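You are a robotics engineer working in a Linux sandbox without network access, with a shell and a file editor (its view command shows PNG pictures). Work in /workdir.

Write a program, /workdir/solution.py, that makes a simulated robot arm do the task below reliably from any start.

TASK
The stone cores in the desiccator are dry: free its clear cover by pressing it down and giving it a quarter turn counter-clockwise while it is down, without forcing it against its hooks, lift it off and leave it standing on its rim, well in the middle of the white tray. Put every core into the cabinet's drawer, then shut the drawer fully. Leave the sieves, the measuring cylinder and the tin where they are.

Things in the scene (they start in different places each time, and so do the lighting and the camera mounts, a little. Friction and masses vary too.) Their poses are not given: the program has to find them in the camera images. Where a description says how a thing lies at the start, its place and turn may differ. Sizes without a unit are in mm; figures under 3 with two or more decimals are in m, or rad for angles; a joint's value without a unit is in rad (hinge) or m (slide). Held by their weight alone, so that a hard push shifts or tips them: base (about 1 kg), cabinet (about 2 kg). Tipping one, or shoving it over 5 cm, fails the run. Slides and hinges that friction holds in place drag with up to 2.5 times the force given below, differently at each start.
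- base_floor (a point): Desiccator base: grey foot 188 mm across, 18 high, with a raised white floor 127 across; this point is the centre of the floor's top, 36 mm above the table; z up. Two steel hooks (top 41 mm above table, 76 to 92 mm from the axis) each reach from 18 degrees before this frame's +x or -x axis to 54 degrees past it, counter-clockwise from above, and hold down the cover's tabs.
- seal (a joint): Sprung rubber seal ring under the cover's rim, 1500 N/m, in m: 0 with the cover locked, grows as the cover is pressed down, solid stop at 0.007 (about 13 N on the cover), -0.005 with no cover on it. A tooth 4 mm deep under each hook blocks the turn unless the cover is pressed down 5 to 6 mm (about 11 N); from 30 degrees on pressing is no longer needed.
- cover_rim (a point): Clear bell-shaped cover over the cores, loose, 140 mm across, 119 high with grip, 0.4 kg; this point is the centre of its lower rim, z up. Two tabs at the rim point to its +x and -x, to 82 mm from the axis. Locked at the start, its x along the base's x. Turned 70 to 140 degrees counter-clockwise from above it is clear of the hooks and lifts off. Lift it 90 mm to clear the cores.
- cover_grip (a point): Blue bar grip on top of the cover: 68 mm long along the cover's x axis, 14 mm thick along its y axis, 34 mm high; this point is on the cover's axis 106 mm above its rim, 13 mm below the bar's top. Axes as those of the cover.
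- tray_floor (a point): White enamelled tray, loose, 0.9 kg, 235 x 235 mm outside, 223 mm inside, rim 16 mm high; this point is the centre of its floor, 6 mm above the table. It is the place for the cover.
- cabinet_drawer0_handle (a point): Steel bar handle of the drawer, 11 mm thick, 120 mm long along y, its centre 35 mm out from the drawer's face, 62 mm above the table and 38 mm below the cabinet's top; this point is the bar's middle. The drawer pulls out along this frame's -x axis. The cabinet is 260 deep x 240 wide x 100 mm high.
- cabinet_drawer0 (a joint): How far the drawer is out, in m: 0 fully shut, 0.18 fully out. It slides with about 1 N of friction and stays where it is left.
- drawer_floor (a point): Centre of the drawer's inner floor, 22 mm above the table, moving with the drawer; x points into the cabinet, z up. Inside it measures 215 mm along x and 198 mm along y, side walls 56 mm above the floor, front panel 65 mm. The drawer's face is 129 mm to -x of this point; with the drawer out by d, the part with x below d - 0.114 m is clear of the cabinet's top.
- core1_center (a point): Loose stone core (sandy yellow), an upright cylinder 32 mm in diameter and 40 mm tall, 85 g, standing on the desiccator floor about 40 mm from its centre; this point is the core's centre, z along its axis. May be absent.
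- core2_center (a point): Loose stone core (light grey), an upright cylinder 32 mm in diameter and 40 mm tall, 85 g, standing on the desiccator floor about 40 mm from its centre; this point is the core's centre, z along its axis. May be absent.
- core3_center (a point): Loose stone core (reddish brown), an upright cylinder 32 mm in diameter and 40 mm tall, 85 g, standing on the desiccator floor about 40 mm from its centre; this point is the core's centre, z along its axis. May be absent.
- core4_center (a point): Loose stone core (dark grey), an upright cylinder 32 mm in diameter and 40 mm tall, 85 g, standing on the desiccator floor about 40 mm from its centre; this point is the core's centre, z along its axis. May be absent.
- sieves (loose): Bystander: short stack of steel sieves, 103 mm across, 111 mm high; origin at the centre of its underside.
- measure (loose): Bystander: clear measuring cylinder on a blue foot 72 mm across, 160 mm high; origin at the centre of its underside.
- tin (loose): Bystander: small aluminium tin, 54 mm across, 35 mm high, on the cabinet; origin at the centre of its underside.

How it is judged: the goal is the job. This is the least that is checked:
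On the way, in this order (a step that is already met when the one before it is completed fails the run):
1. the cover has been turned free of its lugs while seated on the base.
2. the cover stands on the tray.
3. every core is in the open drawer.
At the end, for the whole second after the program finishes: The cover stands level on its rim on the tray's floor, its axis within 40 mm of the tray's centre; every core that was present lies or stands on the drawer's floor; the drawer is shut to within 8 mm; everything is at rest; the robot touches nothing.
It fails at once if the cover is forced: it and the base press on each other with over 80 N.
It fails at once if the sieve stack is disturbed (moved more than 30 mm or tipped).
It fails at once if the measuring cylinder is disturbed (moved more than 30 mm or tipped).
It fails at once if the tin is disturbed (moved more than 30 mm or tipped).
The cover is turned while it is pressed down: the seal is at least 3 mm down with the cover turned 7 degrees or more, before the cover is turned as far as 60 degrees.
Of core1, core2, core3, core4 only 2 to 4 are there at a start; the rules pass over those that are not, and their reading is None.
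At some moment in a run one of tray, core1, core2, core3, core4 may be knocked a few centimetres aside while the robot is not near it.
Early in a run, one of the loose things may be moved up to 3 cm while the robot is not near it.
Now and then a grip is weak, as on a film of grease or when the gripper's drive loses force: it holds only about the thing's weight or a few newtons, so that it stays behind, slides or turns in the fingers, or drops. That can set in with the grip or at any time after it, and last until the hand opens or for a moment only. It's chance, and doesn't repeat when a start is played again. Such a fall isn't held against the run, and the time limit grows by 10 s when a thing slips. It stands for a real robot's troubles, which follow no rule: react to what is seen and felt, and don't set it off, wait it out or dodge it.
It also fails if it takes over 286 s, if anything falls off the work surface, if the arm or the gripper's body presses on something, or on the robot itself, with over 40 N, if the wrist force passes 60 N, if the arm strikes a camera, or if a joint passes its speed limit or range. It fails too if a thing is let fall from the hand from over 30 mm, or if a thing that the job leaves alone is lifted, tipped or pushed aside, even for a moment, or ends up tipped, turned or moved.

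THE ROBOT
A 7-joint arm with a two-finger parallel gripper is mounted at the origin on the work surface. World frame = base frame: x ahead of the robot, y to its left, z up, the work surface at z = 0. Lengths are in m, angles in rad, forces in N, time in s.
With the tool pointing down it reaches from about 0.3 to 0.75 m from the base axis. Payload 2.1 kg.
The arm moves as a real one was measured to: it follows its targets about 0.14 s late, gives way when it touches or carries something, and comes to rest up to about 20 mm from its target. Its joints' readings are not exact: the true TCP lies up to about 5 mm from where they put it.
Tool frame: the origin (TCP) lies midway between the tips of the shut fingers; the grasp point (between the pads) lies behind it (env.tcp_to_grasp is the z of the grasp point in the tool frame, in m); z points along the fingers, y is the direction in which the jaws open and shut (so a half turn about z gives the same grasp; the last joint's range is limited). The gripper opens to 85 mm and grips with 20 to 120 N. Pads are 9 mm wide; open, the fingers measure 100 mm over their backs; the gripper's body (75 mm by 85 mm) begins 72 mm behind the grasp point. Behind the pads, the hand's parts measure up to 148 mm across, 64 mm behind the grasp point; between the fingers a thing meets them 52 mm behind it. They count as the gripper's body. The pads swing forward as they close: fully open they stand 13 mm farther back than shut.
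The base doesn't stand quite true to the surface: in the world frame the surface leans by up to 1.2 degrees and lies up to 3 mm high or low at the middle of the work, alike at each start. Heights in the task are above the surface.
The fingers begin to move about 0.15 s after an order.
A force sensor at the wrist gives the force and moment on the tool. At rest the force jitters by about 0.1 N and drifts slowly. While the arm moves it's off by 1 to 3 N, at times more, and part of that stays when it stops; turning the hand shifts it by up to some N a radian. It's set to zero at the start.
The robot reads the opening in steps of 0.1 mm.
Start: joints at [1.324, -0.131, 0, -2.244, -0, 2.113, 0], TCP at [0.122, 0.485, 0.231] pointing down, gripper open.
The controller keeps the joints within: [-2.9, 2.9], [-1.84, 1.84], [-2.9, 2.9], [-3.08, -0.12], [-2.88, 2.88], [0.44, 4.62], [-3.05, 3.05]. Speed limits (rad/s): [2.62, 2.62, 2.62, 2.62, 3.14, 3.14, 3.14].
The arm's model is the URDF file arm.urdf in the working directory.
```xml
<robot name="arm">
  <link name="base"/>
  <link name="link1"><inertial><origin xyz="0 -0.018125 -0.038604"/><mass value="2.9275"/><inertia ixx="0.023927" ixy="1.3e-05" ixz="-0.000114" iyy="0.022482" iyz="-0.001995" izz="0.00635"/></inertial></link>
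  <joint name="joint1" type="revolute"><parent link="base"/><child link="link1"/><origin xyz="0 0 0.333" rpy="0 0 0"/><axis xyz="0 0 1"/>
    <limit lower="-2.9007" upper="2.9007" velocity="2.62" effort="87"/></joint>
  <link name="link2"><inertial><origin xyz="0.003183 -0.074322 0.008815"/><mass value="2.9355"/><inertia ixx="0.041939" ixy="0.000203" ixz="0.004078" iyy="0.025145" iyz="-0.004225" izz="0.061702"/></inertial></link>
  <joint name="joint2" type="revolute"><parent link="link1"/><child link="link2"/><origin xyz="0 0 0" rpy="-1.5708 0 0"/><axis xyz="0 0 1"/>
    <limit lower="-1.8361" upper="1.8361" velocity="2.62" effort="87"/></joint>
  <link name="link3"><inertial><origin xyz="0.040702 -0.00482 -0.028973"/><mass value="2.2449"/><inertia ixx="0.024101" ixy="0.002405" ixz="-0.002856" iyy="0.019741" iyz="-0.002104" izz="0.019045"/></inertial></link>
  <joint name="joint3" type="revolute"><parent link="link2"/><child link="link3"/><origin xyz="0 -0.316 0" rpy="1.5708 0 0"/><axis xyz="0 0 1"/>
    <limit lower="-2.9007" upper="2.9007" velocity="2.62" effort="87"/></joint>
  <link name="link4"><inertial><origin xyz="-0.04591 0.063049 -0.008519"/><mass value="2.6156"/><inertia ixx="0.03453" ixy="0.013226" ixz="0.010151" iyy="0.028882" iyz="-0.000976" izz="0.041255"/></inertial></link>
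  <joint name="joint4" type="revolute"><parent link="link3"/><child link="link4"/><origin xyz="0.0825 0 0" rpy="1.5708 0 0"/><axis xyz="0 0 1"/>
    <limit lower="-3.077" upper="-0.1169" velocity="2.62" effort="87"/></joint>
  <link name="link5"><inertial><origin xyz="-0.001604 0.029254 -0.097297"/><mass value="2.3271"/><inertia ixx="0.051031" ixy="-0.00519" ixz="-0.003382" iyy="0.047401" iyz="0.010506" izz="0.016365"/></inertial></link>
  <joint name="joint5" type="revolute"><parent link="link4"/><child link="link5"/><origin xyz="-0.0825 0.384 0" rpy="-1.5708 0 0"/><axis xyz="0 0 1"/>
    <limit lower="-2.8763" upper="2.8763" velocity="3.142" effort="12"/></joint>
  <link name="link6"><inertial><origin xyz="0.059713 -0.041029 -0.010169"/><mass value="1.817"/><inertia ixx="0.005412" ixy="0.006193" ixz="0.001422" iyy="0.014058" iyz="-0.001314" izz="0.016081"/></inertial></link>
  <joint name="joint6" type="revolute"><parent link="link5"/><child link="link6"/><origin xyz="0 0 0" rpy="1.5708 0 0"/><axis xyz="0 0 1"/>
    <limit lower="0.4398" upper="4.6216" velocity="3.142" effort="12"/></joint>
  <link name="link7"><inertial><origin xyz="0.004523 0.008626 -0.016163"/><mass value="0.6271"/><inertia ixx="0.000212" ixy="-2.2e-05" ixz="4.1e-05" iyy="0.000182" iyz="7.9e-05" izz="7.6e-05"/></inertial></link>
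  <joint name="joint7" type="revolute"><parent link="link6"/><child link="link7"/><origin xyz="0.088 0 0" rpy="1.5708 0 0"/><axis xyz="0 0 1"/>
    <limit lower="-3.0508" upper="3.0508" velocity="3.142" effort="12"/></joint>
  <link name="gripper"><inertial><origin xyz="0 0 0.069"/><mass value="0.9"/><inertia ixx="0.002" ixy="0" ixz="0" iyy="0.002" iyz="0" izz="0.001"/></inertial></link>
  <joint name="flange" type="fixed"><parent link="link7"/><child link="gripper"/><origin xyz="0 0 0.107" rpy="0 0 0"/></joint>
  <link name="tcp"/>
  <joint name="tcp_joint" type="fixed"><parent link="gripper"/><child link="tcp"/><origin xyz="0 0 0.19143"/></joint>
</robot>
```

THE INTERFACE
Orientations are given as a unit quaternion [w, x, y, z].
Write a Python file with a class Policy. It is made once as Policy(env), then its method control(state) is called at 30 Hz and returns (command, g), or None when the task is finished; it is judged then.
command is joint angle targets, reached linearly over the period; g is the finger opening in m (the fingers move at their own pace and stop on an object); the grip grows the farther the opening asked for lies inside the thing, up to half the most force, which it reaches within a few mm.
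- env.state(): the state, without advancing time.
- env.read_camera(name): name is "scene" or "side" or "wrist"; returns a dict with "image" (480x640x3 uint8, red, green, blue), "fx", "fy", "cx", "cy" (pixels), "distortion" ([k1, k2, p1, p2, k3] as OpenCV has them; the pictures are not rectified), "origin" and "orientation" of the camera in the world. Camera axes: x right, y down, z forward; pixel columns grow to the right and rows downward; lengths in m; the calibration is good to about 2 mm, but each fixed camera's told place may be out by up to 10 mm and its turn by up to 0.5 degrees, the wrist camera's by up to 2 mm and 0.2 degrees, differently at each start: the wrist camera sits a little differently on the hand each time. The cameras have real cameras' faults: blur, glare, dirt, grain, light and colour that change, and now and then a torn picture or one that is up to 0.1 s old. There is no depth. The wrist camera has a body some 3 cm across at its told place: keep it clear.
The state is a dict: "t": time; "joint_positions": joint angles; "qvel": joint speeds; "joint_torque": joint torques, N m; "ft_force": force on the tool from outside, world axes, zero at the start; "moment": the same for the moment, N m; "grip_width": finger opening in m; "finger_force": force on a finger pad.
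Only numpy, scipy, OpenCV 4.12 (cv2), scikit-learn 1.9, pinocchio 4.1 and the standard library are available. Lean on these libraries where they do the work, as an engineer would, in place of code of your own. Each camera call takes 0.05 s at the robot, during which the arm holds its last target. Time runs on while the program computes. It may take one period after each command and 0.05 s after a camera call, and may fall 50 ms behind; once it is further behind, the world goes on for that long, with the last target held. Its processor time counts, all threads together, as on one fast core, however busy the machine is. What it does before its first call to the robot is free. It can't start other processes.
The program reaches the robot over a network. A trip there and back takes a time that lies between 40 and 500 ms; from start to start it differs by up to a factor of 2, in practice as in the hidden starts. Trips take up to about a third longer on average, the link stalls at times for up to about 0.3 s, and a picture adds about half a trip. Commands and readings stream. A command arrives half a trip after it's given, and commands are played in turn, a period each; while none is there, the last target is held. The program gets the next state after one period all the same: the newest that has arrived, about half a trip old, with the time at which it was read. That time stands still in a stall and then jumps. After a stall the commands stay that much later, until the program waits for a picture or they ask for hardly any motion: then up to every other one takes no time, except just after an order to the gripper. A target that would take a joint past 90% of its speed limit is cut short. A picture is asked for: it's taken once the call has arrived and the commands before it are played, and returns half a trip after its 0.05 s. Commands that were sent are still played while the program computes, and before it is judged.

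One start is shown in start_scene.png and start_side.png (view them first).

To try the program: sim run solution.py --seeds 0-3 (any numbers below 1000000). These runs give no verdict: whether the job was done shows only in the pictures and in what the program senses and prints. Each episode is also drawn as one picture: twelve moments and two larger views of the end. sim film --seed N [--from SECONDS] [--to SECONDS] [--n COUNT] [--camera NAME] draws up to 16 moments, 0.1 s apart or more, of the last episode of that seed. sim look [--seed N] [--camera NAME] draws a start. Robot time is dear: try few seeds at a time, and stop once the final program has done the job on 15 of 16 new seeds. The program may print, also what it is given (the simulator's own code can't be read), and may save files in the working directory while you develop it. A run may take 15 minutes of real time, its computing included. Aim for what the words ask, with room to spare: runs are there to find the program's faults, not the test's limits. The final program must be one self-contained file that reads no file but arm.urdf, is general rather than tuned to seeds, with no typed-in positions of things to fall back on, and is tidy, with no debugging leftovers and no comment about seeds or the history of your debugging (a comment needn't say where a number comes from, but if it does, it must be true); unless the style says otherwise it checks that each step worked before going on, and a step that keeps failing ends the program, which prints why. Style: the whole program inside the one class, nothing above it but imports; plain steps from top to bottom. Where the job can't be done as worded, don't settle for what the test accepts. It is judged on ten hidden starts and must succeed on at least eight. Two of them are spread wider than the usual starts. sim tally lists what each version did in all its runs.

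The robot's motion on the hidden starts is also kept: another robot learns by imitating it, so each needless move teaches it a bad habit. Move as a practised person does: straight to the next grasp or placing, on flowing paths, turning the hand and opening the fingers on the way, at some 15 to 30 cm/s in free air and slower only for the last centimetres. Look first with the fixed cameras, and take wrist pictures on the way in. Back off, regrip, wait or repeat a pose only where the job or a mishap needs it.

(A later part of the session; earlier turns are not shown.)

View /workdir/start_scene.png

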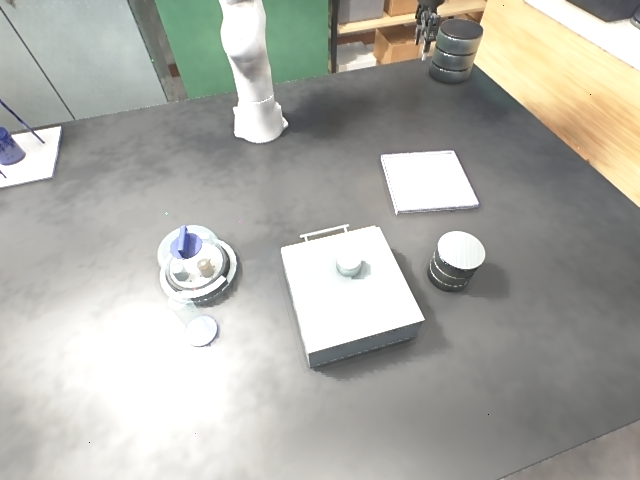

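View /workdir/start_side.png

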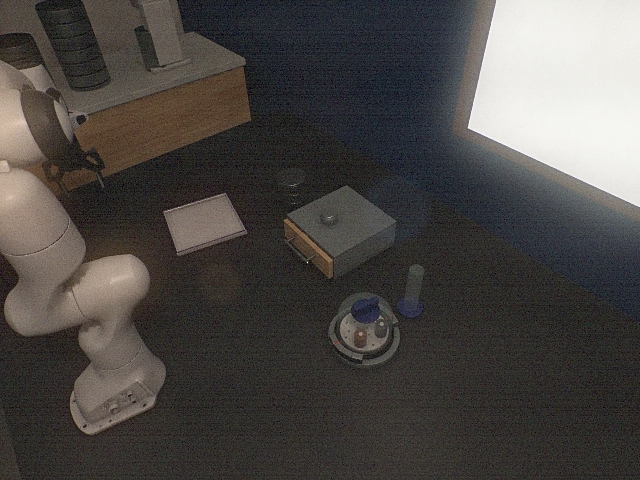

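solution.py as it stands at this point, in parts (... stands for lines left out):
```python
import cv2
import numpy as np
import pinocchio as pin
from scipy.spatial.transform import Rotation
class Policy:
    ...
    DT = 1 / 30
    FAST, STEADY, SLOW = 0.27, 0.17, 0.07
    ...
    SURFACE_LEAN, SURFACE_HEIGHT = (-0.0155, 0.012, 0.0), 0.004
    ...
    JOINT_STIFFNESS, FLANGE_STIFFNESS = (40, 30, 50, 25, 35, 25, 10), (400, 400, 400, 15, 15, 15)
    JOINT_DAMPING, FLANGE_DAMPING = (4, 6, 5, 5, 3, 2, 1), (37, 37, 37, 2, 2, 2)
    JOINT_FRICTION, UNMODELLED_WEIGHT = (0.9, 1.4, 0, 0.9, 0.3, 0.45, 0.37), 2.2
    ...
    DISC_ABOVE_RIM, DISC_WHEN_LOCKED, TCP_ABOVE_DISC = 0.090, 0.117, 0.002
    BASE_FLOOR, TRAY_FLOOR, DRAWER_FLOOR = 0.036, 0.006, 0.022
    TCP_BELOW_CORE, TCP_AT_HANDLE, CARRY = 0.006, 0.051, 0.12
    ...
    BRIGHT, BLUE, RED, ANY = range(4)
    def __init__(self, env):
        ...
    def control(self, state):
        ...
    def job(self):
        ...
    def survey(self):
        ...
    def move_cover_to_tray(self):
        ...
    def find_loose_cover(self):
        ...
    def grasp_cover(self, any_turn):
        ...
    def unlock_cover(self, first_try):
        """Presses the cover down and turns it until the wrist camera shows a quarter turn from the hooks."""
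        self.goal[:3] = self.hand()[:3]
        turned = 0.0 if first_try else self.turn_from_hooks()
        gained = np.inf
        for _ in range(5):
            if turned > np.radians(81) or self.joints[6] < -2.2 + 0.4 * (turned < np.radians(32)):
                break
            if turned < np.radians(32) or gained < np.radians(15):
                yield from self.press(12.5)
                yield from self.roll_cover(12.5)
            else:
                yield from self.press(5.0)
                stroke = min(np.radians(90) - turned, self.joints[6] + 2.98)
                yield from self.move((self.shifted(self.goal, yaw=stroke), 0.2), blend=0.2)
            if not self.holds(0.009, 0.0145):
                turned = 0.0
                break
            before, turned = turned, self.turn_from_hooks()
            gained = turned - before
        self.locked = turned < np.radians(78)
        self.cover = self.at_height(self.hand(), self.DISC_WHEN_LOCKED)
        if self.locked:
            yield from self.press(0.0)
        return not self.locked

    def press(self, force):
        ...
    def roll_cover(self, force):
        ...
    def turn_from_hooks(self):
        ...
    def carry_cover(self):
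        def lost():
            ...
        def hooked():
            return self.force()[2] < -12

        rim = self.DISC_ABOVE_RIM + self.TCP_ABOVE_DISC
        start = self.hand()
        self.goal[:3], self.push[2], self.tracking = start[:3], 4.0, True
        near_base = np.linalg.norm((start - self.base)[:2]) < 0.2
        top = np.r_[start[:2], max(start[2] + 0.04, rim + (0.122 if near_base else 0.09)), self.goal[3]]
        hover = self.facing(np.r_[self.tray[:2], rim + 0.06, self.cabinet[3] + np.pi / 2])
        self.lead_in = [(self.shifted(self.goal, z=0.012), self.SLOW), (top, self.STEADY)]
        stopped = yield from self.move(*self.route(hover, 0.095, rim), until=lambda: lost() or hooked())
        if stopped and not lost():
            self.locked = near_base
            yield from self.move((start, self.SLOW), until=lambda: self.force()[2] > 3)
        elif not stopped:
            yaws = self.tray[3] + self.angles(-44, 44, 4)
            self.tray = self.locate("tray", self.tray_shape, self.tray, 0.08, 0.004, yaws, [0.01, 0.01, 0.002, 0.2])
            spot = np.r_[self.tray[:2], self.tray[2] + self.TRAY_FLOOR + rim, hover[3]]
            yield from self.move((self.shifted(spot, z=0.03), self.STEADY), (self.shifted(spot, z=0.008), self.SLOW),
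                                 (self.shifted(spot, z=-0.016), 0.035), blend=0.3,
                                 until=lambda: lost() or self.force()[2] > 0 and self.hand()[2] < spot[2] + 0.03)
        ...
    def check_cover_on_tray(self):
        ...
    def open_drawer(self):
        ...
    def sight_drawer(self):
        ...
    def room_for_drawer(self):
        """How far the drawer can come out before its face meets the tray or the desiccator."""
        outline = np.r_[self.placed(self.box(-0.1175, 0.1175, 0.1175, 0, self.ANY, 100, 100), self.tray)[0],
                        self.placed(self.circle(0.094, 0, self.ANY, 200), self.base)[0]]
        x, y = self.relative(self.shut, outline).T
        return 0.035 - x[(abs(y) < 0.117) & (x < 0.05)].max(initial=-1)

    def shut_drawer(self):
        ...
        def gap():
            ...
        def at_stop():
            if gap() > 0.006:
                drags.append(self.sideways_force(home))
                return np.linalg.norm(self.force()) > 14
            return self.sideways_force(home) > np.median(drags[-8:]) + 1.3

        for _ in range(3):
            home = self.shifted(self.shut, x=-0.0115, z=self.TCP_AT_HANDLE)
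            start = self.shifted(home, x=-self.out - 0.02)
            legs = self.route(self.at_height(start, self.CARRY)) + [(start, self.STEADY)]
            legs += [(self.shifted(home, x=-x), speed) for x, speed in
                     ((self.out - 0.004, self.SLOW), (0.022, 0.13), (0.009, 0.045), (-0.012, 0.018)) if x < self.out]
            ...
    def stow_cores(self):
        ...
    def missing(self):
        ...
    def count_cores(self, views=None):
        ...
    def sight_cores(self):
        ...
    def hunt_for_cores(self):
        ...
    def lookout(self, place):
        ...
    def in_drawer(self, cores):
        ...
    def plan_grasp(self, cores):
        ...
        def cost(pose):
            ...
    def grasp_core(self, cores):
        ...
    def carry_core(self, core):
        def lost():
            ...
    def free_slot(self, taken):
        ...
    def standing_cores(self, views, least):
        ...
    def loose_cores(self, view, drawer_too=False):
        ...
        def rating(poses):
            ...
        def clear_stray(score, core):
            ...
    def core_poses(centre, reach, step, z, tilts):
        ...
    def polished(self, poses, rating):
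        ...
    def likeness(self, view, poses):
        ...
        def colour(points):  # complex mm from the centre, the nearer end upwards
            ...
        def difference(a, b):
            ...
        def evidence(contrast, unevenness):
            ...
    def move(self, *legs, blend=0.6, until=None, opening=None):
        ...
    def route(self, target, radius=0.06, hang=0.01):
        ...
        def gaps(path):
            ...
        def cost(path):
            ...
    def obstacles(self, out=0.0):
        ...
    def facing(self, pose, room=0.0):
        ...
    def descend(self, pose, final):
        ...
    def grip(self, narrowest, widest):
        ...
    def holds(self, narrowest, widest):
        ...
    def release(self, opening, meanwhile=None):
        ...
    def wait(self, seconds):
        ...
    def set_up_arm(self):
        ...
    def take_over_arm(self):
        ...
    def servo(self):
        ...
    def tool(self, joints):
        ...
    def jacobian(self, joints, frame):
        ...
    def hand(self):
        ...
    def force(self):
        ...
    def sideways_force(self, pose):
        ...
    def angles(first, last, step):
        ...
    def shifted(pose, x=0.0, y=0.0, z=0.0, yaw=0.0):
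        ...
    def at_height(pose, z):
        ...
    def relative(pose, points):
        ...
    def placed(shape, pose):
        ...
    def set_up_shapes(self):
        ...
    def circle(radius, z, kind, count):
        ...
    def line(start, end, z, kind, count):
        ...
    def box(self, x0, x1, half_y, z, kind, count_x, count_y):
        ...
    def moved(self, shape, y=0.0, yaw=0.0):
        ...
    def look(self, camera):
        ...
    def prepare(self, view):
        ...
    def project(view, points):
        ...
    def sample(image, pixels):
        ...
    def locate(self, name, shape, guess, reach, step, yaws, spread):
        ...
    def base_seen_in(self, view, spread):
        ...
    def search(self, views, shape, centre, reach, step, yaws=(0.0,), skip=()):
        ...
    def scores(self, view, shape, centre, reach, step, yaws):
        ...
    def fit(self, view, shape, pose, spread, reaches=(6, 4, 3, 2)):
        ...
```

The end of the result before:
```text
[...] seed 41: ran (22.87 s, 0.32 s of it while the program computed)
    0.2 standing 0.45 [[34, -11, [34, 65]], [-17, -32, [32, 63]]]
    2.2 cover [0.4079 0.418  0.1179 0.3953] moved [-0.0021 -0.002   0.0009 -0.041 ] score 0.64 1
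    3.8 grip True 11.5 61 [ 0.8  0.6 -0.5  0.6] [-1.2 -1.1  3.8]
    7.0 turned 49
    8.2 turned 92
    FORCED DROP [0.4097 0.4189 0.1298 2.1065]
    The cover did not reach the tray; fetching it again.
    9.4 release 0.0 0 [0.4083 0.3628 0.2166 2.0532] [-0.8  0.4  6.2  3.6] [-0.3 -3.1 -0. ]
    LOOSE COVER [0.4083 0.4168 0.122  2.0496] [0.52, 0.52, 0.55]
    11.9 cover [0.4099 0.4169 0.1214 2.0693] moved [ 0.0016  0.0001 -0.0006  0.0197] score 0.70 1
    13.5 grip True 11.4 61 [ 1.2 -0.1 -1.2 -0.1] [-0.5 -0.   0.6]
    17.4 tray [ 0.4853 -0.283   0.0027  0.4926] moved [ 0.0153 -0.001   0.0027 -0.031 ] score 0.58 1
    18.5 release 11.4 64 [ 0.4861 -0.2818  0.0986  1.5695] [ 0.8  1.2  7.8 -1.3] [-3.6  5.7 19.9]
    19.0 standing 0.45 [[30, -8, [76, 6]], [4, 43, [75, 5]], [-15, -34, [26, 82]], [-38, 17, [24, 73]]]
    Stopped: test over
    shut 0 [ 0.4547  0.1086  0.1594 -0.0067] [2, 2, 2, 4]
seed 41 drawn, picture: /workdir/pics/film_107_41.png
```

```bash
cd /workdir && python - <<'E'
s=open('solution.py').read()
def rep(a,b):
    global s
    assert s.count(a)==1,(a,s.count(a)); s=s.replace(a,b)
a=s.index("        gained = np.inf"); b=s.index("        self.locked = turned <")
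s=s[:a]+'''        stuck = False
        for _ in range(5):
            rolling = turned < np.radians(32) or stuck and turned < np.radians(70)
            wrist_room = self.joints[6] + 2.98
            if turned > np.radians(81) or wrist_room < (1.1 if rolling else 0.15):
                break
            before, yaw = turned, self.goal[3]
            yield from self.press(12.5 if rolling else 5.0)
            if rolling:
                yield from self.roll_cover(12.5)
            else:
                stroke = min(np.radians(92) - turned, wrist_room)
                yield from self.move((self.shifted(self.goal, yaw=stroke), 0.2), blend=0.2)
            if not self.holds(0.009, 0.0145):
                turned = 0.0
                break
            turned = self.turn_from_hooks()
            stuck = turned - before < 0.3 * (self.goal[3] - yaw)
'''+s[b:]
rep('''            spot = np.r_[self.tray[:2], self.tray[2] + self.TRAY_FLOOR + rim, hover[3]]
''','''            spot = np.r_[self.tray[:2], self.tray[2] + self.TRAY_FLOOR + rim, hover[3]]
            self.tare = self.state["ft_force"]
''')
rep("self.force()[2] > 0 and self.hand()[2] < spot[2] + 0.03","self.force()[2] > 4.5 and self.hand()[2] < spot[2] + 0.03")
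rep('''before its face meets the tray or the desiccator."""''','''before it meets the tray or the desiccator, or comes too close to the arm."""''')
rep("return 0.035 - x[(abs(y) < 0.117) & (x < 0.05)].max(initial=-1)","return min(0.035 - x[(abs(y) < 0.117) & (x < 0.05)].max(initial=-1), np.linalg.norm(self.shut[:2]) - 0.31)")
rep("(-0.012, 0.018))","(-0.009, 0.018))")
open('solution.py','w').write(s)
E
sim tally | tail -6; sed -n 50,610p solution.py
```

```text
version 80, dev/r_37.py: 1 runs, on seeds 37; peak wrist force 18 N, highest fall 64 mm, largest shift of a thing to be left alone 0 mm
version 81, dev/r_35.py: 1 runs, on seeds 35; peak wrist force 20 N, highest fall 39 mm, largest shift of a thing to be left alone 0 mm
version 82, dev/r_41.py: 1 runs, on seeds 41; peak wrist force 16 N, highest fall 19 mm, largest shift of a thing to be left alone 0 mm
version 83, dev/r_39.py: 1 runs, on seeds 39; peak wrist force 17 N, highest fall 64 mm, largest shift of a thing to be left alone 0 mm
version 84, dev/r_40.py: 1 runs, on seeds 40; peak wrist force 18 N, highest fall 30 mm, largest shift of a thing to be left alone 0 mm
The program as it stands hasn't run.
        return self.servo(), self.opening

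    # ---------------------------------------------------------------- the job

    def job(self):
        self.take_over_arm()
        self.survey()
        yield from self.move_cover_to_tray()
        yield from self.open_drawer()
        yield from self.stow_cores()
        yield from self.shut_drawer()
        yield from self.check_cover_on_tray()
        print("Done: the cover is on the tray and %d cores are in the shut drawer." % len(self.stowed))

    def survey(self):
        """Finds everything with the two fixed cameras."""
        middle, reach = np.array([0.5, 0, 0, 0]), (0.36, 0.66)
        for _ in range(3):
            views = [self.look("scene"), self.look("side")]
            self.base, base_score = self.search(views, self.desiccator_shape, middle, reach, 0.006)
            self.tray, tray_score = self.search(views, self.tray_shape, middle, reach, 0.006, self.angles(0, 85, 5))
            self.cabinet, cabinet_score = self.search(
                views, self.cabinet_shape, middle, (0.3, 0.4), 0.006, self.angles(-40, 40, 4))
            if base_score > 0.35 and min(tray_score, cabinet_score) > 0.55:
                break
        else:
            raise RuntimeError("the fixed cameras do not show the desiccator, the tray and the cabinet")
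        self.cover = self.shifted(self.base, z=self.DISC_WHEN_LOCKED)
        yaws = self.angles(-90, 85, 5)
        by_yaw = sum(self.scores(view, self.cover_shape, self.cover, 0.016, 0.002, yaws).max((1, 2)) for view in views)
        self.cover[3] = yaws[by_yaw.argmax()]
        taken = [(self.base, 0.13), (self.shifted(self.cabinet, x=0.12), 0.16)]
        self.sieves = self.search(views, self.sieves_shape, middle, reach, 0.006, skip=taken)[0]
        self.measure = self.search(views, self.measure_shape, middle, reach, 0.006, skip=taken)[0]
        self.locked, self.stowed, self.misses, self.dropped = True, [], [], None
        self.counts = [2, 2]  # there are never fewer than two cores
        self.count_cores(views)

    # ---------------------------------------------------------------- the cover

    def move_cover_to_tray(self):
        for attempt in range(6):
            if not (yield from self.grasp_cover(any_turn=attempt > 0 or not self.locked)):
                print("The grip on the cover is poor; gripping again.")
            elif self.locked and not (yield from self.unlock_cover(first_try=attempt == 0)):
                print("The cover is not free yet; gripping again.")
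            elif (yield from self.carry_cover()):
                return
            else:
                print("The cover did not reach the tray; fetching it again.")
            yield from self.release(0.045)
            yield from self.move((self.at_height(self.goal, max(self.goal[2], 0.2)), self.STEADY))
            if not self.locked:
                self.find_loose_cover()
        raise RuntimeError("the cover could not be brought to the tray")

    def find_loose_cover(self):
        """Finds the cover's blue disc near the hand with all cameras, at any height at which it may have come to rest."""
        views = [self.look(camera) for camera in ("scene", "side", "wrist")]
        found = [self.search(views, self.disc_shape, self.at_height(self.goal, z), 0.27, 0.006, [self.goal[3]])
                 for z in (0.092, 0.105, 0.122, 0.145, 0.166)]
        self.cover, score = max(found, key=lambda item: item[1])
        if score < 0.2:
            raise RuntimeError("the cover is not standing upright anywhere near")

    def grasp_cover(self, any_turn):
        room = 2.0 if self.locked else 0
        hover = self.facing(self.shifted(self.cover, z=0.08), room)
        yield from self.move(*self.route(hover), opening=0.045)
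        yaws = self.cover[3] + (self.angles(-90, 84, 6) if any_turn else self.angles(-24, 24, 4))
        spread = [0.01, 0.01, 0.002, 0.2, 0.002, 0.002] if self.locked else [0.01, 0.01, 0.01, 0.2, 0.1, 0.1]
        self.cover = self.locate("cover", self.cover_shape, self.cover, 0.05, 0.003, yaws, spread)
        grip = self.facing(self.shifted(self.cover, z=self.TCP_ABOVE_DISC), room)
        yield from self.descend(grip, 0.04)
        return (yield from self.grip(0.009, 0.0145))

    def unlock_cover(self, first_try):
        """Presses the cover down and turns it until the wrist camera shows a quarter turn from the hooks."""
        self.goal[:3] = self.hand()[:3]
        turned = 0.0 if first_try else self.turn_from_hooks()
        stuck = False
        for _ in range(5):
            rolling = turned < np.radians(32) or stuck and turned < np.radians(70)
            wrist_room = self.joints[6] + 2.98
            if turned > np.radians(81) or wrist_room < (1.1 if rolling else 0.15):
                break
            before, yaw = turned, self.goal[3]
            yield from self.press(12.5 if rolling else 5.0)
            if rolling:
                yield from self.roll_cover(12.5)
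            else:
                stroke = min(np.radians(92) - turned, wrist_room)
                yield from self.move((self.shifted(self.goal, yaw=stroke), 0.2), blend=0.2)
            if not self.holds(0.009, 0.0145):
                turned = 0.0
                break
            turned = self.turn_from_hooks()
            stuck = turned - before < 0.3 * (self.goal[3] - yaw)
        self.locked = turned < np.radians(78)
        self.cover = self.at_height(self.hand(), self.DISC_WHEN_LOCKED)
        if self.locked:
            yield from self.press(0.0)
        return not self.locked

    def press(self, force):
        """Changes the downward push to force, moving with the seal's spring."""
        change = force + self.push[2]
        travel = (max(force, 3.5) - max(-self.push[2], 3.5)) / 1500
        for _ in range(12):
            self.push[2] -= change / 12
            self.goal = self.shifted(self.goal, z=-travel / 12)
            yield

    def roll_cover(self, force):
        """Turns the pressed cover past the teeth.

        The pressed seal grips harder than the table does, so a plain twist would spin the whole
        desiccator. Leaning the pressure round the rim lets the cover roll on the seal instead.
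        """
        ticks = 80
        for tick in range(ticks):
            ease = np.sin(np.pi / 2 * min(1, (tick + 1) / 10, (ticks - 1 - tick) / 10)) ** 2
            phase = 2 * np.pi * 1.5 * tick * self.DT
            self.lean = np.radians(2.3) * ease * np.array([np.cos(phase), np.sin(phase), 0])
            sink = 0.05 * (force - self.force()[2]) / 700 * (tick > 5)
            self.goal = self.shifted(self.goal, z=-sink, yaw=0.42 * self.DT * ease)
            yield

    def turn_from_hooks(self):
        """How far the held cover is turned from its locked position."""
        for _ in range(3):
            view = self.look("wrist")
            hand = self.hand()
            base = self.search([view], self.base_shape, hand * [1, 1, 0, 0], 0.012, 0.002)[0]
            self.base = self.fit(view, self.base_shape, base, [0.01, 0.01, 0.002])
            turns = self.angles(-12, 150, 1.5)
            by_turn = self.scores(view, self.hook_shape, self.base, 0.001, 0.001, hand[3] - turns).max((1, 2))
            if by_turn.max() > 0.17:
                return turns[by_turn.argmax()] - np.radians(2)
        raise RuntimeError("the hooks cannot be seen")

    def carry_cover(self):
        def lost():
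            return self.state["grip_width"] < 0.006

        def hooked():
            return self.force()[2] < -12

        rim = self.DISC_ABOVE_RIM + self.TCP_ABOVE_DISC
        start = self.hand()
        self.goal[:3], self.push[2], self.tracking = start[:3], 4.0, True
        near_base = np.linalg.norm((start - self.base)[:2]) < 0.2
        top = np.r_[start[:2], max(start[2] + 0.04, rim + (0.122 if near_base else 0.09)), self.goal[3]]
        hover = self.facing(np.r_[self.tray[:2], rim + 0.06, self.cabinet[3] + np.pi / 2])
        self.lead_in = [(self.shifted(self.goal, z=0.012), self.SLOW), (top, self.STEADY)]
        stopped = yield from self.move(*self.route(hover, 0.095, rim), until=lambda: lost() or hooked())
        if stopped and not lost():
            self.locked = near_base
            yield from self.move((start, self.SLOW), until=lambda: self.force()[2] > 3)
        elif not stopped:
            yaws = self.tray[3] + self.angles(-44, 44, 4)
            self.tray = self.locate("tray", self.tray_shape, self.tray, 0.08, 0.004, yaws, [0.01, 0.01, 0.002, 0.2])
            spot = np.r_[self.tray[:2], self.tray[2] + self.TRAY_FLOOR + rim, hover[3]]
            self.tare = self.state["ft_force"]
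            yield from self.move((self.shifted(spot, z=0.03), self.STEADY), (self.shifted(spot, z=0.008), self.SLOW),
                                 (self.shifted(spot, z=-0.016), 0.035), blend=0.3,
                                 until=lambda: lost() or self.force()[2] > 4.5 and self.hand()[2] < spot[2] + 0.03)
        if stopped or lost():
            return False
        self.cover = self.at_height(self.hand(), self.tray[2] + self.TRAY_FLOOR + self.DISC_ABOVE_RIM)
        yield from self.release(0.034, meanwhile=self.count_cores)
        self.lead_in = [(self.shifted(self.goal, z=0.06), self.STEADY)]
        return True

    def check_cover_on_tray(self):
        """Centres the cover again if it, or the tray, has been knocked aside."""
        for _ in range(3):
            sightings = []
            for view in (self.look("scene"), self.look("side")):
                yaws = self.tray[3] + self.angles(-44, 44, 4)
                tray, tray_score = self.search([view], self.tray_shape, self.tray, 0.08, 0.003, yaws)
                cover, cover_score = self.search([view], self.disc_shape, self.cover, 0.1, 0.003)
                sightings.append((min(tray_score, cover_score), tray, cover))
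            score, tray, cover = max(sightings, key=lambda sighting: sighting[0])
            if score < 0.25:
                print("The fixed cameras have no clear view of the cover on the tray.")
                return
            if np.linalg.norm((cover - tray)[:2]) < 0.028:
                return
            print("The cover is off the tray's middle; setting it down again.")
            self.tray, self.cover[:2] = tray, cover[:2]
            self.lead_in = [(self.shifted(self.goal, z=0.04), self.STEADY)]
            yield from self.move_cover_to_tray()
            yield from self.move(*self.route(self.shifted(self.shut, x=-0.1, z=0.16)))
        raise RuntimeError("the cover does not stay in the middle of the tray")

    # ---------------------------------------------------------------- the drawer

    def open_drawer(self):
        self.shut = self.shifted(self.cabinet, x=-0.05)
        self.out = 0.01
        for _ in range(4):
            yield from self.sight_drawer()
            wanted = np.clip(self.room_for_drawer() - 0.008, 0.085, 0.135)
            if self.out > wanted - 0.004:
                return
            handle = self.facing(self.shifted(self.shut, x=-self.out, z=self.TCP_AT_HANDLE, yaw=np.pi / 2))
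            yield from self.descend(handle, 0.05)
            yield from self.grip(0.003, 0.013)
            if self.state["grip_width"] > 0.003:
                start = self.hand()
                pull = self.shifted(self.shut, x=self.out - wanted) - self.shut
                self.push[:2] = 1.5 * pull[:2] / np.linalg.norm(pull)
                yield from self.move((self.goal + pull, 0.15), until=lambda: np.linalg.norm(self.force()) > 18)
                yield from self.wait(0.1)
                self.out += np.linalg.norm((self.hand() - start)[:2])
            pulled = self.state["grip_width"] > 0.003 and self.out > max(wanted - 0.015, 0.076)
            yield from self.release(0.03, meanwhile=self.count_cores)
            self.lead_in = [(self.at_height(self.goal, self.CARRY), self.STEADY)]
            if pulled:
                return
            print("The drawer is not open yet; pulling again.")
        raise RuntimeError("the drawer does not open")

    def sight_drawer(self):
        """Measures from above where the handle sits when shut, and how far the drawer is out."""
        handle = self.shifted(self.shut, x=-self.out)
        hover = self.facing(self.shifted(handle, z=0.16, yaw=np.pi / 2))
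        yield from self.move(*self.route(self.shifted(hover, x=0.015)), opening=0.034)
        yaws = handle[3] + self.angles(-8, 8, 2)
        handle = self.locate("handle", self.handle_shape, handle, 0.05, 0.002, yaws, [0.01, 0.01, 0.002, 0.2])
        edge = self.shifted(handle, x=0.05 + self.out)
        edge = self.search([self.view], self.cabinet_front_shape, edge, 0.024, 0.001, [handle[3]])[0]
        self.out = max(self.relative(handle, edge)[0] - 0.05, 0)
        self.shut = self.shifted(handle, x=self.out)
        self.cabinet = self.shifted(self.shut, x=0.05)

    def room_for_drawer(self):
        """How far the drawer can come out before it meets the tray or the desiccator, or comes too close to the arm."""
        outline = np.r_[self.placed(self.box(-0.1175, 0.1175, 0.1175, 0, self.ANY, 100, 100), self.tray)[0],
                        self.placed(self.circle(0.094, 0, self.ANY, 200), self.base)[0]]
        x, y = self.relative(self.shut, outline).T
        return min(0.035 - x[(abs(y) < 0.117) & (x < 0.05)].max(initial=-1), np.linalg.norm(self.shut[:2]) - 0.31)

    def shut_drawer(self):
        """Pushes the handle home with the closed fingers, gently, as the cabinet slides easily."""
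        drags = [0.0]

        def gap():
            return -self.relative(home, self.hand())[0]

        def at_stop():
            if gap() > 0.006:
                drags.append(self.sideways_force(home))
                return np.linalg.norm(self.force()) > 14
            return self.sideways_force(home) > np.median(drags[-8:]) + 1.3

        for _ in range(3):
            home = self.shifted(self.shut, x=-0.0115, z=self.TCP_AT_HANDLE)
            start = self.shifted(home, x=-self.out - 0.02)
            legs = self.route(self.at_height(start, self.CARRY)) + [(start, self.STEADY)]
            legs += [(self.shifted(home, x=-x), speed) for x, speed in
                     ((self.out - 0.004, self.SLOW), (0.022, 0.13), (0.009, 0.045), (-0.009, 0.018)) if x < self.out]
< truncated lines 270-311 >
...oser look
        return views

    def sight_cores(self):
        """The cores on the desiccator, seen with the wrist camera on the way down to the next one."""
        hover = self.shifted(self.plan_grasp(self.standing), z=0.1) if self.standing else self.lookout(self.base)
        yield from self.move(*self.route(hover), opening=0.052)
        view = self.look("wrist")
        self.base = self.base_seen_in(view, [0.01, 0.01, 0.002])
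        cores = self.standing_cores([view], 0.55)
        self.counts.append(len(self.stowed) + len(cores))
        if cores and max(len(cores), len(self.standing)) >= self.missing():
            return cores
        return [core for score, core in self.loose_cores(view) if score > 0.39]

    def hunt_for_cores(self):
        """Looks from higher up for a core that has been dropped or knocked away."""
        front = self.shifted(self.shut, x=-self.out)
        places = [self.base, (self.base + front) / 2, self.shifted(self.base, x=0.07), front]
        dropped, self.dropped, faint = self.dropped, None, []
        for place in places if dropped is None else [dropped] + places:
            yield from self.move(*self.route(self.lookout(place)), opening=0.052)
            found = self.loose_cores(self.look("wrist"), drawer_too=dropped is not None)
            faint += found
            cores = [core for score, core in found if score > 0.39]
            if cores:
                break
        cores = cores or [core for score, core in sorted(faint, key=lambda item: -item[0])[:1]]
        if cores and self.in_drawer(cores[0]):
            print("The core has fallen into the drawer.")
            self.stowed.append(cores[0])
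            return None
        if cores:
            return cores
        self.counts.remove(max(self.counts))  # a count that no other look bears out was a misreading
        if self.missing():
            raise RuntimeError("a core is missing and cannot be found")

    def lookout(self, place):
        pose = self.shifted(np.r_[place[:2], 0.24, self.shut[3]], x=0.03)
        pose[:2] *= min(1, 0.74 / np.linalg.norm(pose[:2]))
        return pose

    def in_drawer(self, cores):
        x, y = self.relative(self.shut, cores).T
        return (x > 0.07 - self.out) & (x < 0.06) & (abs(y) < 0.085)

    def plan_grasp(self, cores):
        """The grasp on the first core that keeps the hand clearest of everything else."""
        core = cores[0]
        others = [c for c in cores + self.standing if np.linalg.norm((c - core)[:2]) > 0.025]
        discs = [(c[0], c[1], 0.024 - 0.007 * abs(c[5]), c[2] + 0.02) for c in others]
        x, y, radius, top = np.array(discs + self.obstacles(self.out) + [(*self.base[:2], 0.094, 0.03)]).T
        hand = [(0, 0.045, 0.08)] + [part for k in (-1, 1) for part in ((0.03 * k, 0.014, 0), (0.05 * k, 0.025, 0.04))]

        def cost(pose):
            overlap = 0
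            for offset, size, height in hand:
                part = self.shifted(pose, y=offset, z=height)
                overlap += (np.maximum(radius + size - np.hypot(part[0] - x, part[1] - y), 0) * (top > part[2])).max()
            return 200 * overlap + abs(pose[3] - self.shut[3])

        turns = self.angles(-90, 90, 10)
        if abs(core[5]) < 0.96:  # a leaning core is held across its axis, a lying one by its ends as well
            period = np.pi if abs(core[5]) > 0.2 else np.pi / 2
            turns = (np.arctan2(core[4], core[3]) - self.shut[3]) % period + period * np.arange(-2, 2)
            turns = turns[abs(turns) < 1.75]
        return min((np.r_[core[:2], core[2] - self.TCP_BELOW_CORE, self.shut[3] + turn] for turn in turns), key=cost)

    def grasp_core(self, cores):
        core, grasp = cores[0], self.plan_grasp(cores)
        self.opening = 0.052 if abs(core[5]) > 0.96 else 0.06
        self.lead_in = self.route(self.at_height(grasp, self.CARRY))
        blocked = yield from self.descend(grasp, 0.045)
        if (not blocked or self.hand()[2] < grasp[2] + 0.012) and (yield from self.grip(0.025, 0.044)):
            return True
        print("The grip on the core failed; trying again.")
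        self.misses.append(core)
        self.standing = []
        yield from self.release(0.052)
        return False

    def carry_core(self, core):
        def lost():
            return self.state["grip_width"] < 0.02

        self.tracking, self.push[2] = True, 0.8
        floor = self.DRAWER_FLOOR + 0.02 * abs(core[5]) + 0.016 * np.linalg.norm(core[3:5]) - self.TCP_BELOW_CORE
        taken, height = list(self.stowed), self.CARRY
        for _ in range(3):
            slot = self.at_height(self.free_slot(taken), floor)
            self.lead_in = [(self.at_height(self.goal, height), self.STEADY)]
            yield from self.move(*self.route(self.at_height(slot, height)), (self.shifted(slot, z=0.025), self.STEADY),
                                 (self.shifted(slot, z=-0.001), 0.055), blend=0.5,
                                 until=lambda: lost() or self.force()[2] > 6 and self.goal[2] < 0.09 and self.in_drawer(self.goal))
            if lost():
                print("The core slipped out of the fingers.")
                self.push[2] = 0
                self.dropped = self.hand() if np.linalg.norm((self.hand()[:2] - core[:2])) > 0.03 else None
                return
            if self.hand()[2] < floor + 0.016:
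                break
            print("Something is in the way in the drawer; choosing another place.")
            taken, height = taken + [slot], 0.1
        self.stowed.append(slot)
        yield from self.release(self.state["grip_width"] + 0.015, meanwhile=self.count_cores)

    def free_slot(self, taken):
        """The next of four staggered places in the open part of the drawer, or else the roomiest spot."""
        front = 0.08 - self.out + (self.out - 0.085) / 4
        back = 0.023 - max(self.out - 0.1, 0) / 2
        side = np.sign(self.relative(self.shut, self.base)[1])
        spots = [(back, -0.045), (front, -0.015), (back, 0.015), (front, 0.045)]
        spots += [(x, y) for x in (front, back) for y in np.linspace(-0.045, 0.045, 7)]
        slots = [self.shifted(self.shut, x=x, y=side * y) for x, y in spots]
        return max(slots, key=lambda slot: min([0.03] + [np.hypot(*self.relative(slot, c) * (1, 0.6)) for c in taken]))

    # ---------------------------------------------------------------- finding cores: rows of centre and axis

    def standing_cores(self, views, least):
        """The cores that any of the views shows upright on the desiccator's floor.

        The farthest comes first: with the hand over it, the fingers hide none of the others.
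        """
        poses = self.core_poses(self.base, 0.051, 0.0015, self.base[2] + self.BASE_FLOOR + 0.02, [(0, 1)])
        scores = np.max([self.likeness(view, poses) for view in views], axis=0)
        cores = []
        while len(cores) + len(self.stowed) < 4 and scores.max() > least:
            distance = np.linalg.norm(poses - poses[scores.argmax()], axis=1)
            cores.append(poses[(distance < 0.005) & (scores > 0.9 * scores.max())].mean(0))
            scores[distance < 0.031] = 0
        return sorted(cores, key=lambda core: -self.relative(self.cabinet, core)[0])

    def loose_cores(self, view, drawer_too=False):
        """Rated poses of the missing cores in the wrist camera's view, strays first. The fixed cameras have half the say."""
        views = [view] + self.count_cores()

        def rating(poses):
            doubt = sum(0.1 * (np.linalg.norm((poses - miss)[:, :2], axis=1) < 0.015) for miss in self.misses)
            return np.dot([0.5, 0.25, 0.25], [self.likeness(each, poses) for each in views]) - doubt

        flat, any_tilt = [(0, 1), (90, 10)], [(0, 1), (25, 7), (55, 12), (90, 10)]
        table = self.core_poses(self.goal, 0.3, 0.0045, 0.018, flat)
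        x, y = self.relative(self.shut, table).T
        free = (np.linalg.norm(table[:, :2] - self.base[:2], axis=1) > 0.1) & ((x < 0.02 - self.out) | (abs(y) > 0.118))
        free &= (x < -0.015 - self.out) | (abs(y) > 0.07)
        for thing, radius in ((self.sieves, 0.065), (self.measure, 0.06), (self.cover, 0.09)):
            free &= np.linalg.norm(table[:, :2] - thing[:2], axis=1) > radius
        poses = np.vstack([table[free], self.core_poses(self.base, 0.092, 0.004, 0.053, any_tilt)])
        if drawer_too:
            drawer = self.core_poses(self.shut, 0.12, 0.004, self.DRAWER_FLOOR + 0.018, flat)
            poses = np.vstack([poses, drawer[self.in_drawer(drawer)]])
        pixels = self.project(view, poses[:, :3])
        poses = poses[((pixels > 15) & (pixels < (625, 300))).all(1)]
        scores = np.concatenate([self.likeness(view, part) for part in np.array_split(poses, len(poses) // 8000 + 1)])

        found = []
        for _ in range(10):
            near = np.linalg.norm((poses - poses[scores.argmax()])[:, :2], axis=1) < 0.02
            found.append(self.polished(poses[near][np.argsort(-scores[near])[:40]], rating))
            scores[near] = 0
        found += [self.polished(np.array([core]), rating) for core in self.standing]
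        kept = []
        for score, core in sorted(found, key=lambda item: -item[0]):
            others = self.stowed + [other for _, other in kept]
            if score > 0.3 and all(np.linalg.norm(core[:2] - other[:2]) > 0.029 for other in others):
                kept.append((score, core))

        def clear_stray(score, core):
            return score > 0.44 and all(np.linalg.norm((core - other)[:2]) > 0.015 for other in self.standing)

        return sorted(kept[:max(self.missing(), 1)], key=lambda item: not clear_stray(*item))

    @staticmethod
    def core_poses(centre, reach, step, z, tilts):
        """Poses on a disc around centre. Tilts are pairs of degrees from upright and number of directions."""
        grid = np.mgrid[-reach:reach:step, -reach:reach:step].reshape(2, -1).T
        grid = grid[np.linalg.norm(grid, axis=1) < reach] + centre[:2]
        turns = [(tilt, (180 if tilt == 90 else 360) * k / count) for tilt, count in tilts for k in range(count)]
        axes = Rotation.from_euler("yz", turns, degrees=True).apply([0, 0, 1])
        return np.c_[np.repeat(grid, len(axes), 0), np.full(len(grid) * len(axes), z), np.tile(axes, (len(grid), 1))]

    def polished(self, poses, rating):
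        """The best rating and pose that a shrinking random search finds. Only on the desiccator can a core lean."""
        may_lean, lying = np.linalg.norm((poses[0, :2] - self.base[:2])) < 0.095, poses[0, 5] < 0.5
        spread = np.array([0.002, 0.002, 0.002 * may_lean, *[0.15 * (may_lean or lying)] * 2, 0.15 * may_lean])
        random = np.random.default_rng(0)
        for scale in (1, 0.7, 0.5, 0.3):
            poses = np.vstack([poses, np.resize(poses, (200, 6)) + scale * spread * random.normal(size=(200, 6))])
            poses[:, 2] = np.minimum(poses[:, 2], 0.058)
            poses[:, 3:] /= np.linalg.norm(poses[:, 3:], axis=1, keepdims=True)
            scores = rating(poses)
            poses = poses[np.argsort(-scores)[:20]]
        return scores.max(), poses[0]

    def likeness(self, view, poses):
        """From 0 to 1 for each pose: contrast all round a core's outline, even colour inside it, a white dot on its end."""
        ray = view["eye"] - poses[:, :3]
        ray /= np.linalg.norm(ray, axis=1, keepdims=True)
        across, facing = np.cross(poses[:, 3:], ray), (poses[:, 3:] * ray).sum(1, keepdims=True)
        sin, cos = np.float32(np.linalg.norm(across, axis=1, keepdims=True) + 1e-9), np.float32(abs(facing))
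        across *= np.sign(facing) / sin
        middle, right, up = (np.complex64(self.project(view, poses[:, :3] + 1e-3 * step) @ [[1], [1j]])
                             for step in (0, across, np.cross(ray, across)))

        def colour(points):  # complex mm from the centre, the nearer end upwards
            pixels = middle + points.real * (right - middle) + points.imag * (up - middle)
            return self.sample(view["colour"], pixels.view(np.float32).reshape(*pixels.shape, 2))

        def difference(a, b):
            return np.sqrt(cv2.transform((a - b) ** 2, np.ones((1, 3))))

        def evidence(contrast, unevenness):
            return contrast ** 2 / (contrast ** 2 + (0.2 + 2.5 * unevenness) ** 2)

        half, ring = (np.complex64(np.exp(1j * angles)) for angles in (self.angles(35, 145, 27.5), self.angles(0, 315, 45)))
        end, arc = 20j * sin, 16 * (half.real + 1j * cos * half.imag)
        side = 16 + 1j * (20 * sin + 6 * cos) * np.float32([-0.75, -0.25, 0.25, 0.75])
        normal = cos * half.real + 1j * half.imag
        normal, sideways = normal / abs(normal), np.ones_like(side)
        outline = np.hstack([end + arc, side, -end - arc, -side, end - arc])
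        outward = 2.3 * np.hstack([normal, sideways, -normal, -sideways, -normal])

        cap = colour(end + 11 * (ring.real + 1j * cos * ring.imag))
        wall = [colour(k * end - (arc - 0.2 * arc.real)[:, ::2]) for k in (-0.66, -0.22, 0.22, 0.6)]
        uneven_cap = difference(cap, cap.mean(1, keepdims=True)).mean(1, keepdims=True)
        uneven_wall = np.hstack([difference(row, sum(wall) / 4) for row in wall]).mean(1, keepdims=True)
        edges = evidence(difference(colour(outline - outward), colour(outline + outward)),
                         uneven_cap * cos ** 2 + uneven_wall * sin ** 2)
        score = np.maximum(np.exp(np.log(edges + 0.1).mean(1)) - 0.1, 0)
        dot = evidence(np.maximum(colour(end)[..., 0] - cap[..., 0], 0).min(1), uneven_cap[:, 0])
        return 0.75 * score + 0.25 * dot * np.sqrt(score)

    # ---------------------------------------------------------------- moves

    def move(self, *legs, blend=0.6, until=None, opening=None):
        """Runs through (pose, speed) legs with rounded corners. Returns whether until() cut the move short.

        The fingers go to opening on the way, once they are high enough to be free.
        """
        poses = np.array([self.goal] + [pose for pose, _ in legs])
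        steps = np.diff(poses, axis=0)
        lengths = np.maximum(np.linalg.norm(steps[:, :3], axis=1), 0.14 * abs(steps[:, 3]))
        times = np.r_[0, np.cumsum(lengths / [speed for _, speed in legs] + 1e-3)]
        window = np.hanning(round(blend / self.DT) + 1)
        ticks = np.arange(-blend, times[-1] + blend + self.DT, self.DT)
        path = np.array([np.convolve(np.interp(ticks, times, p), window / window.sum(), "valid") for p in poses.T]).T
        for pose in path[2:]:
            step, self.goal = pose - self.goal, pose
            if opening and pose[2] > 0.1:
                self.opening = opening
            yield
            if until and until():
                while np.linalg.norm(step[:3]) > 0.0013:
                    step = step * (1 - 0.0013 / np.linalg.norm(step[:3]))
                    self.goal = self.goal + step
                    yield
```

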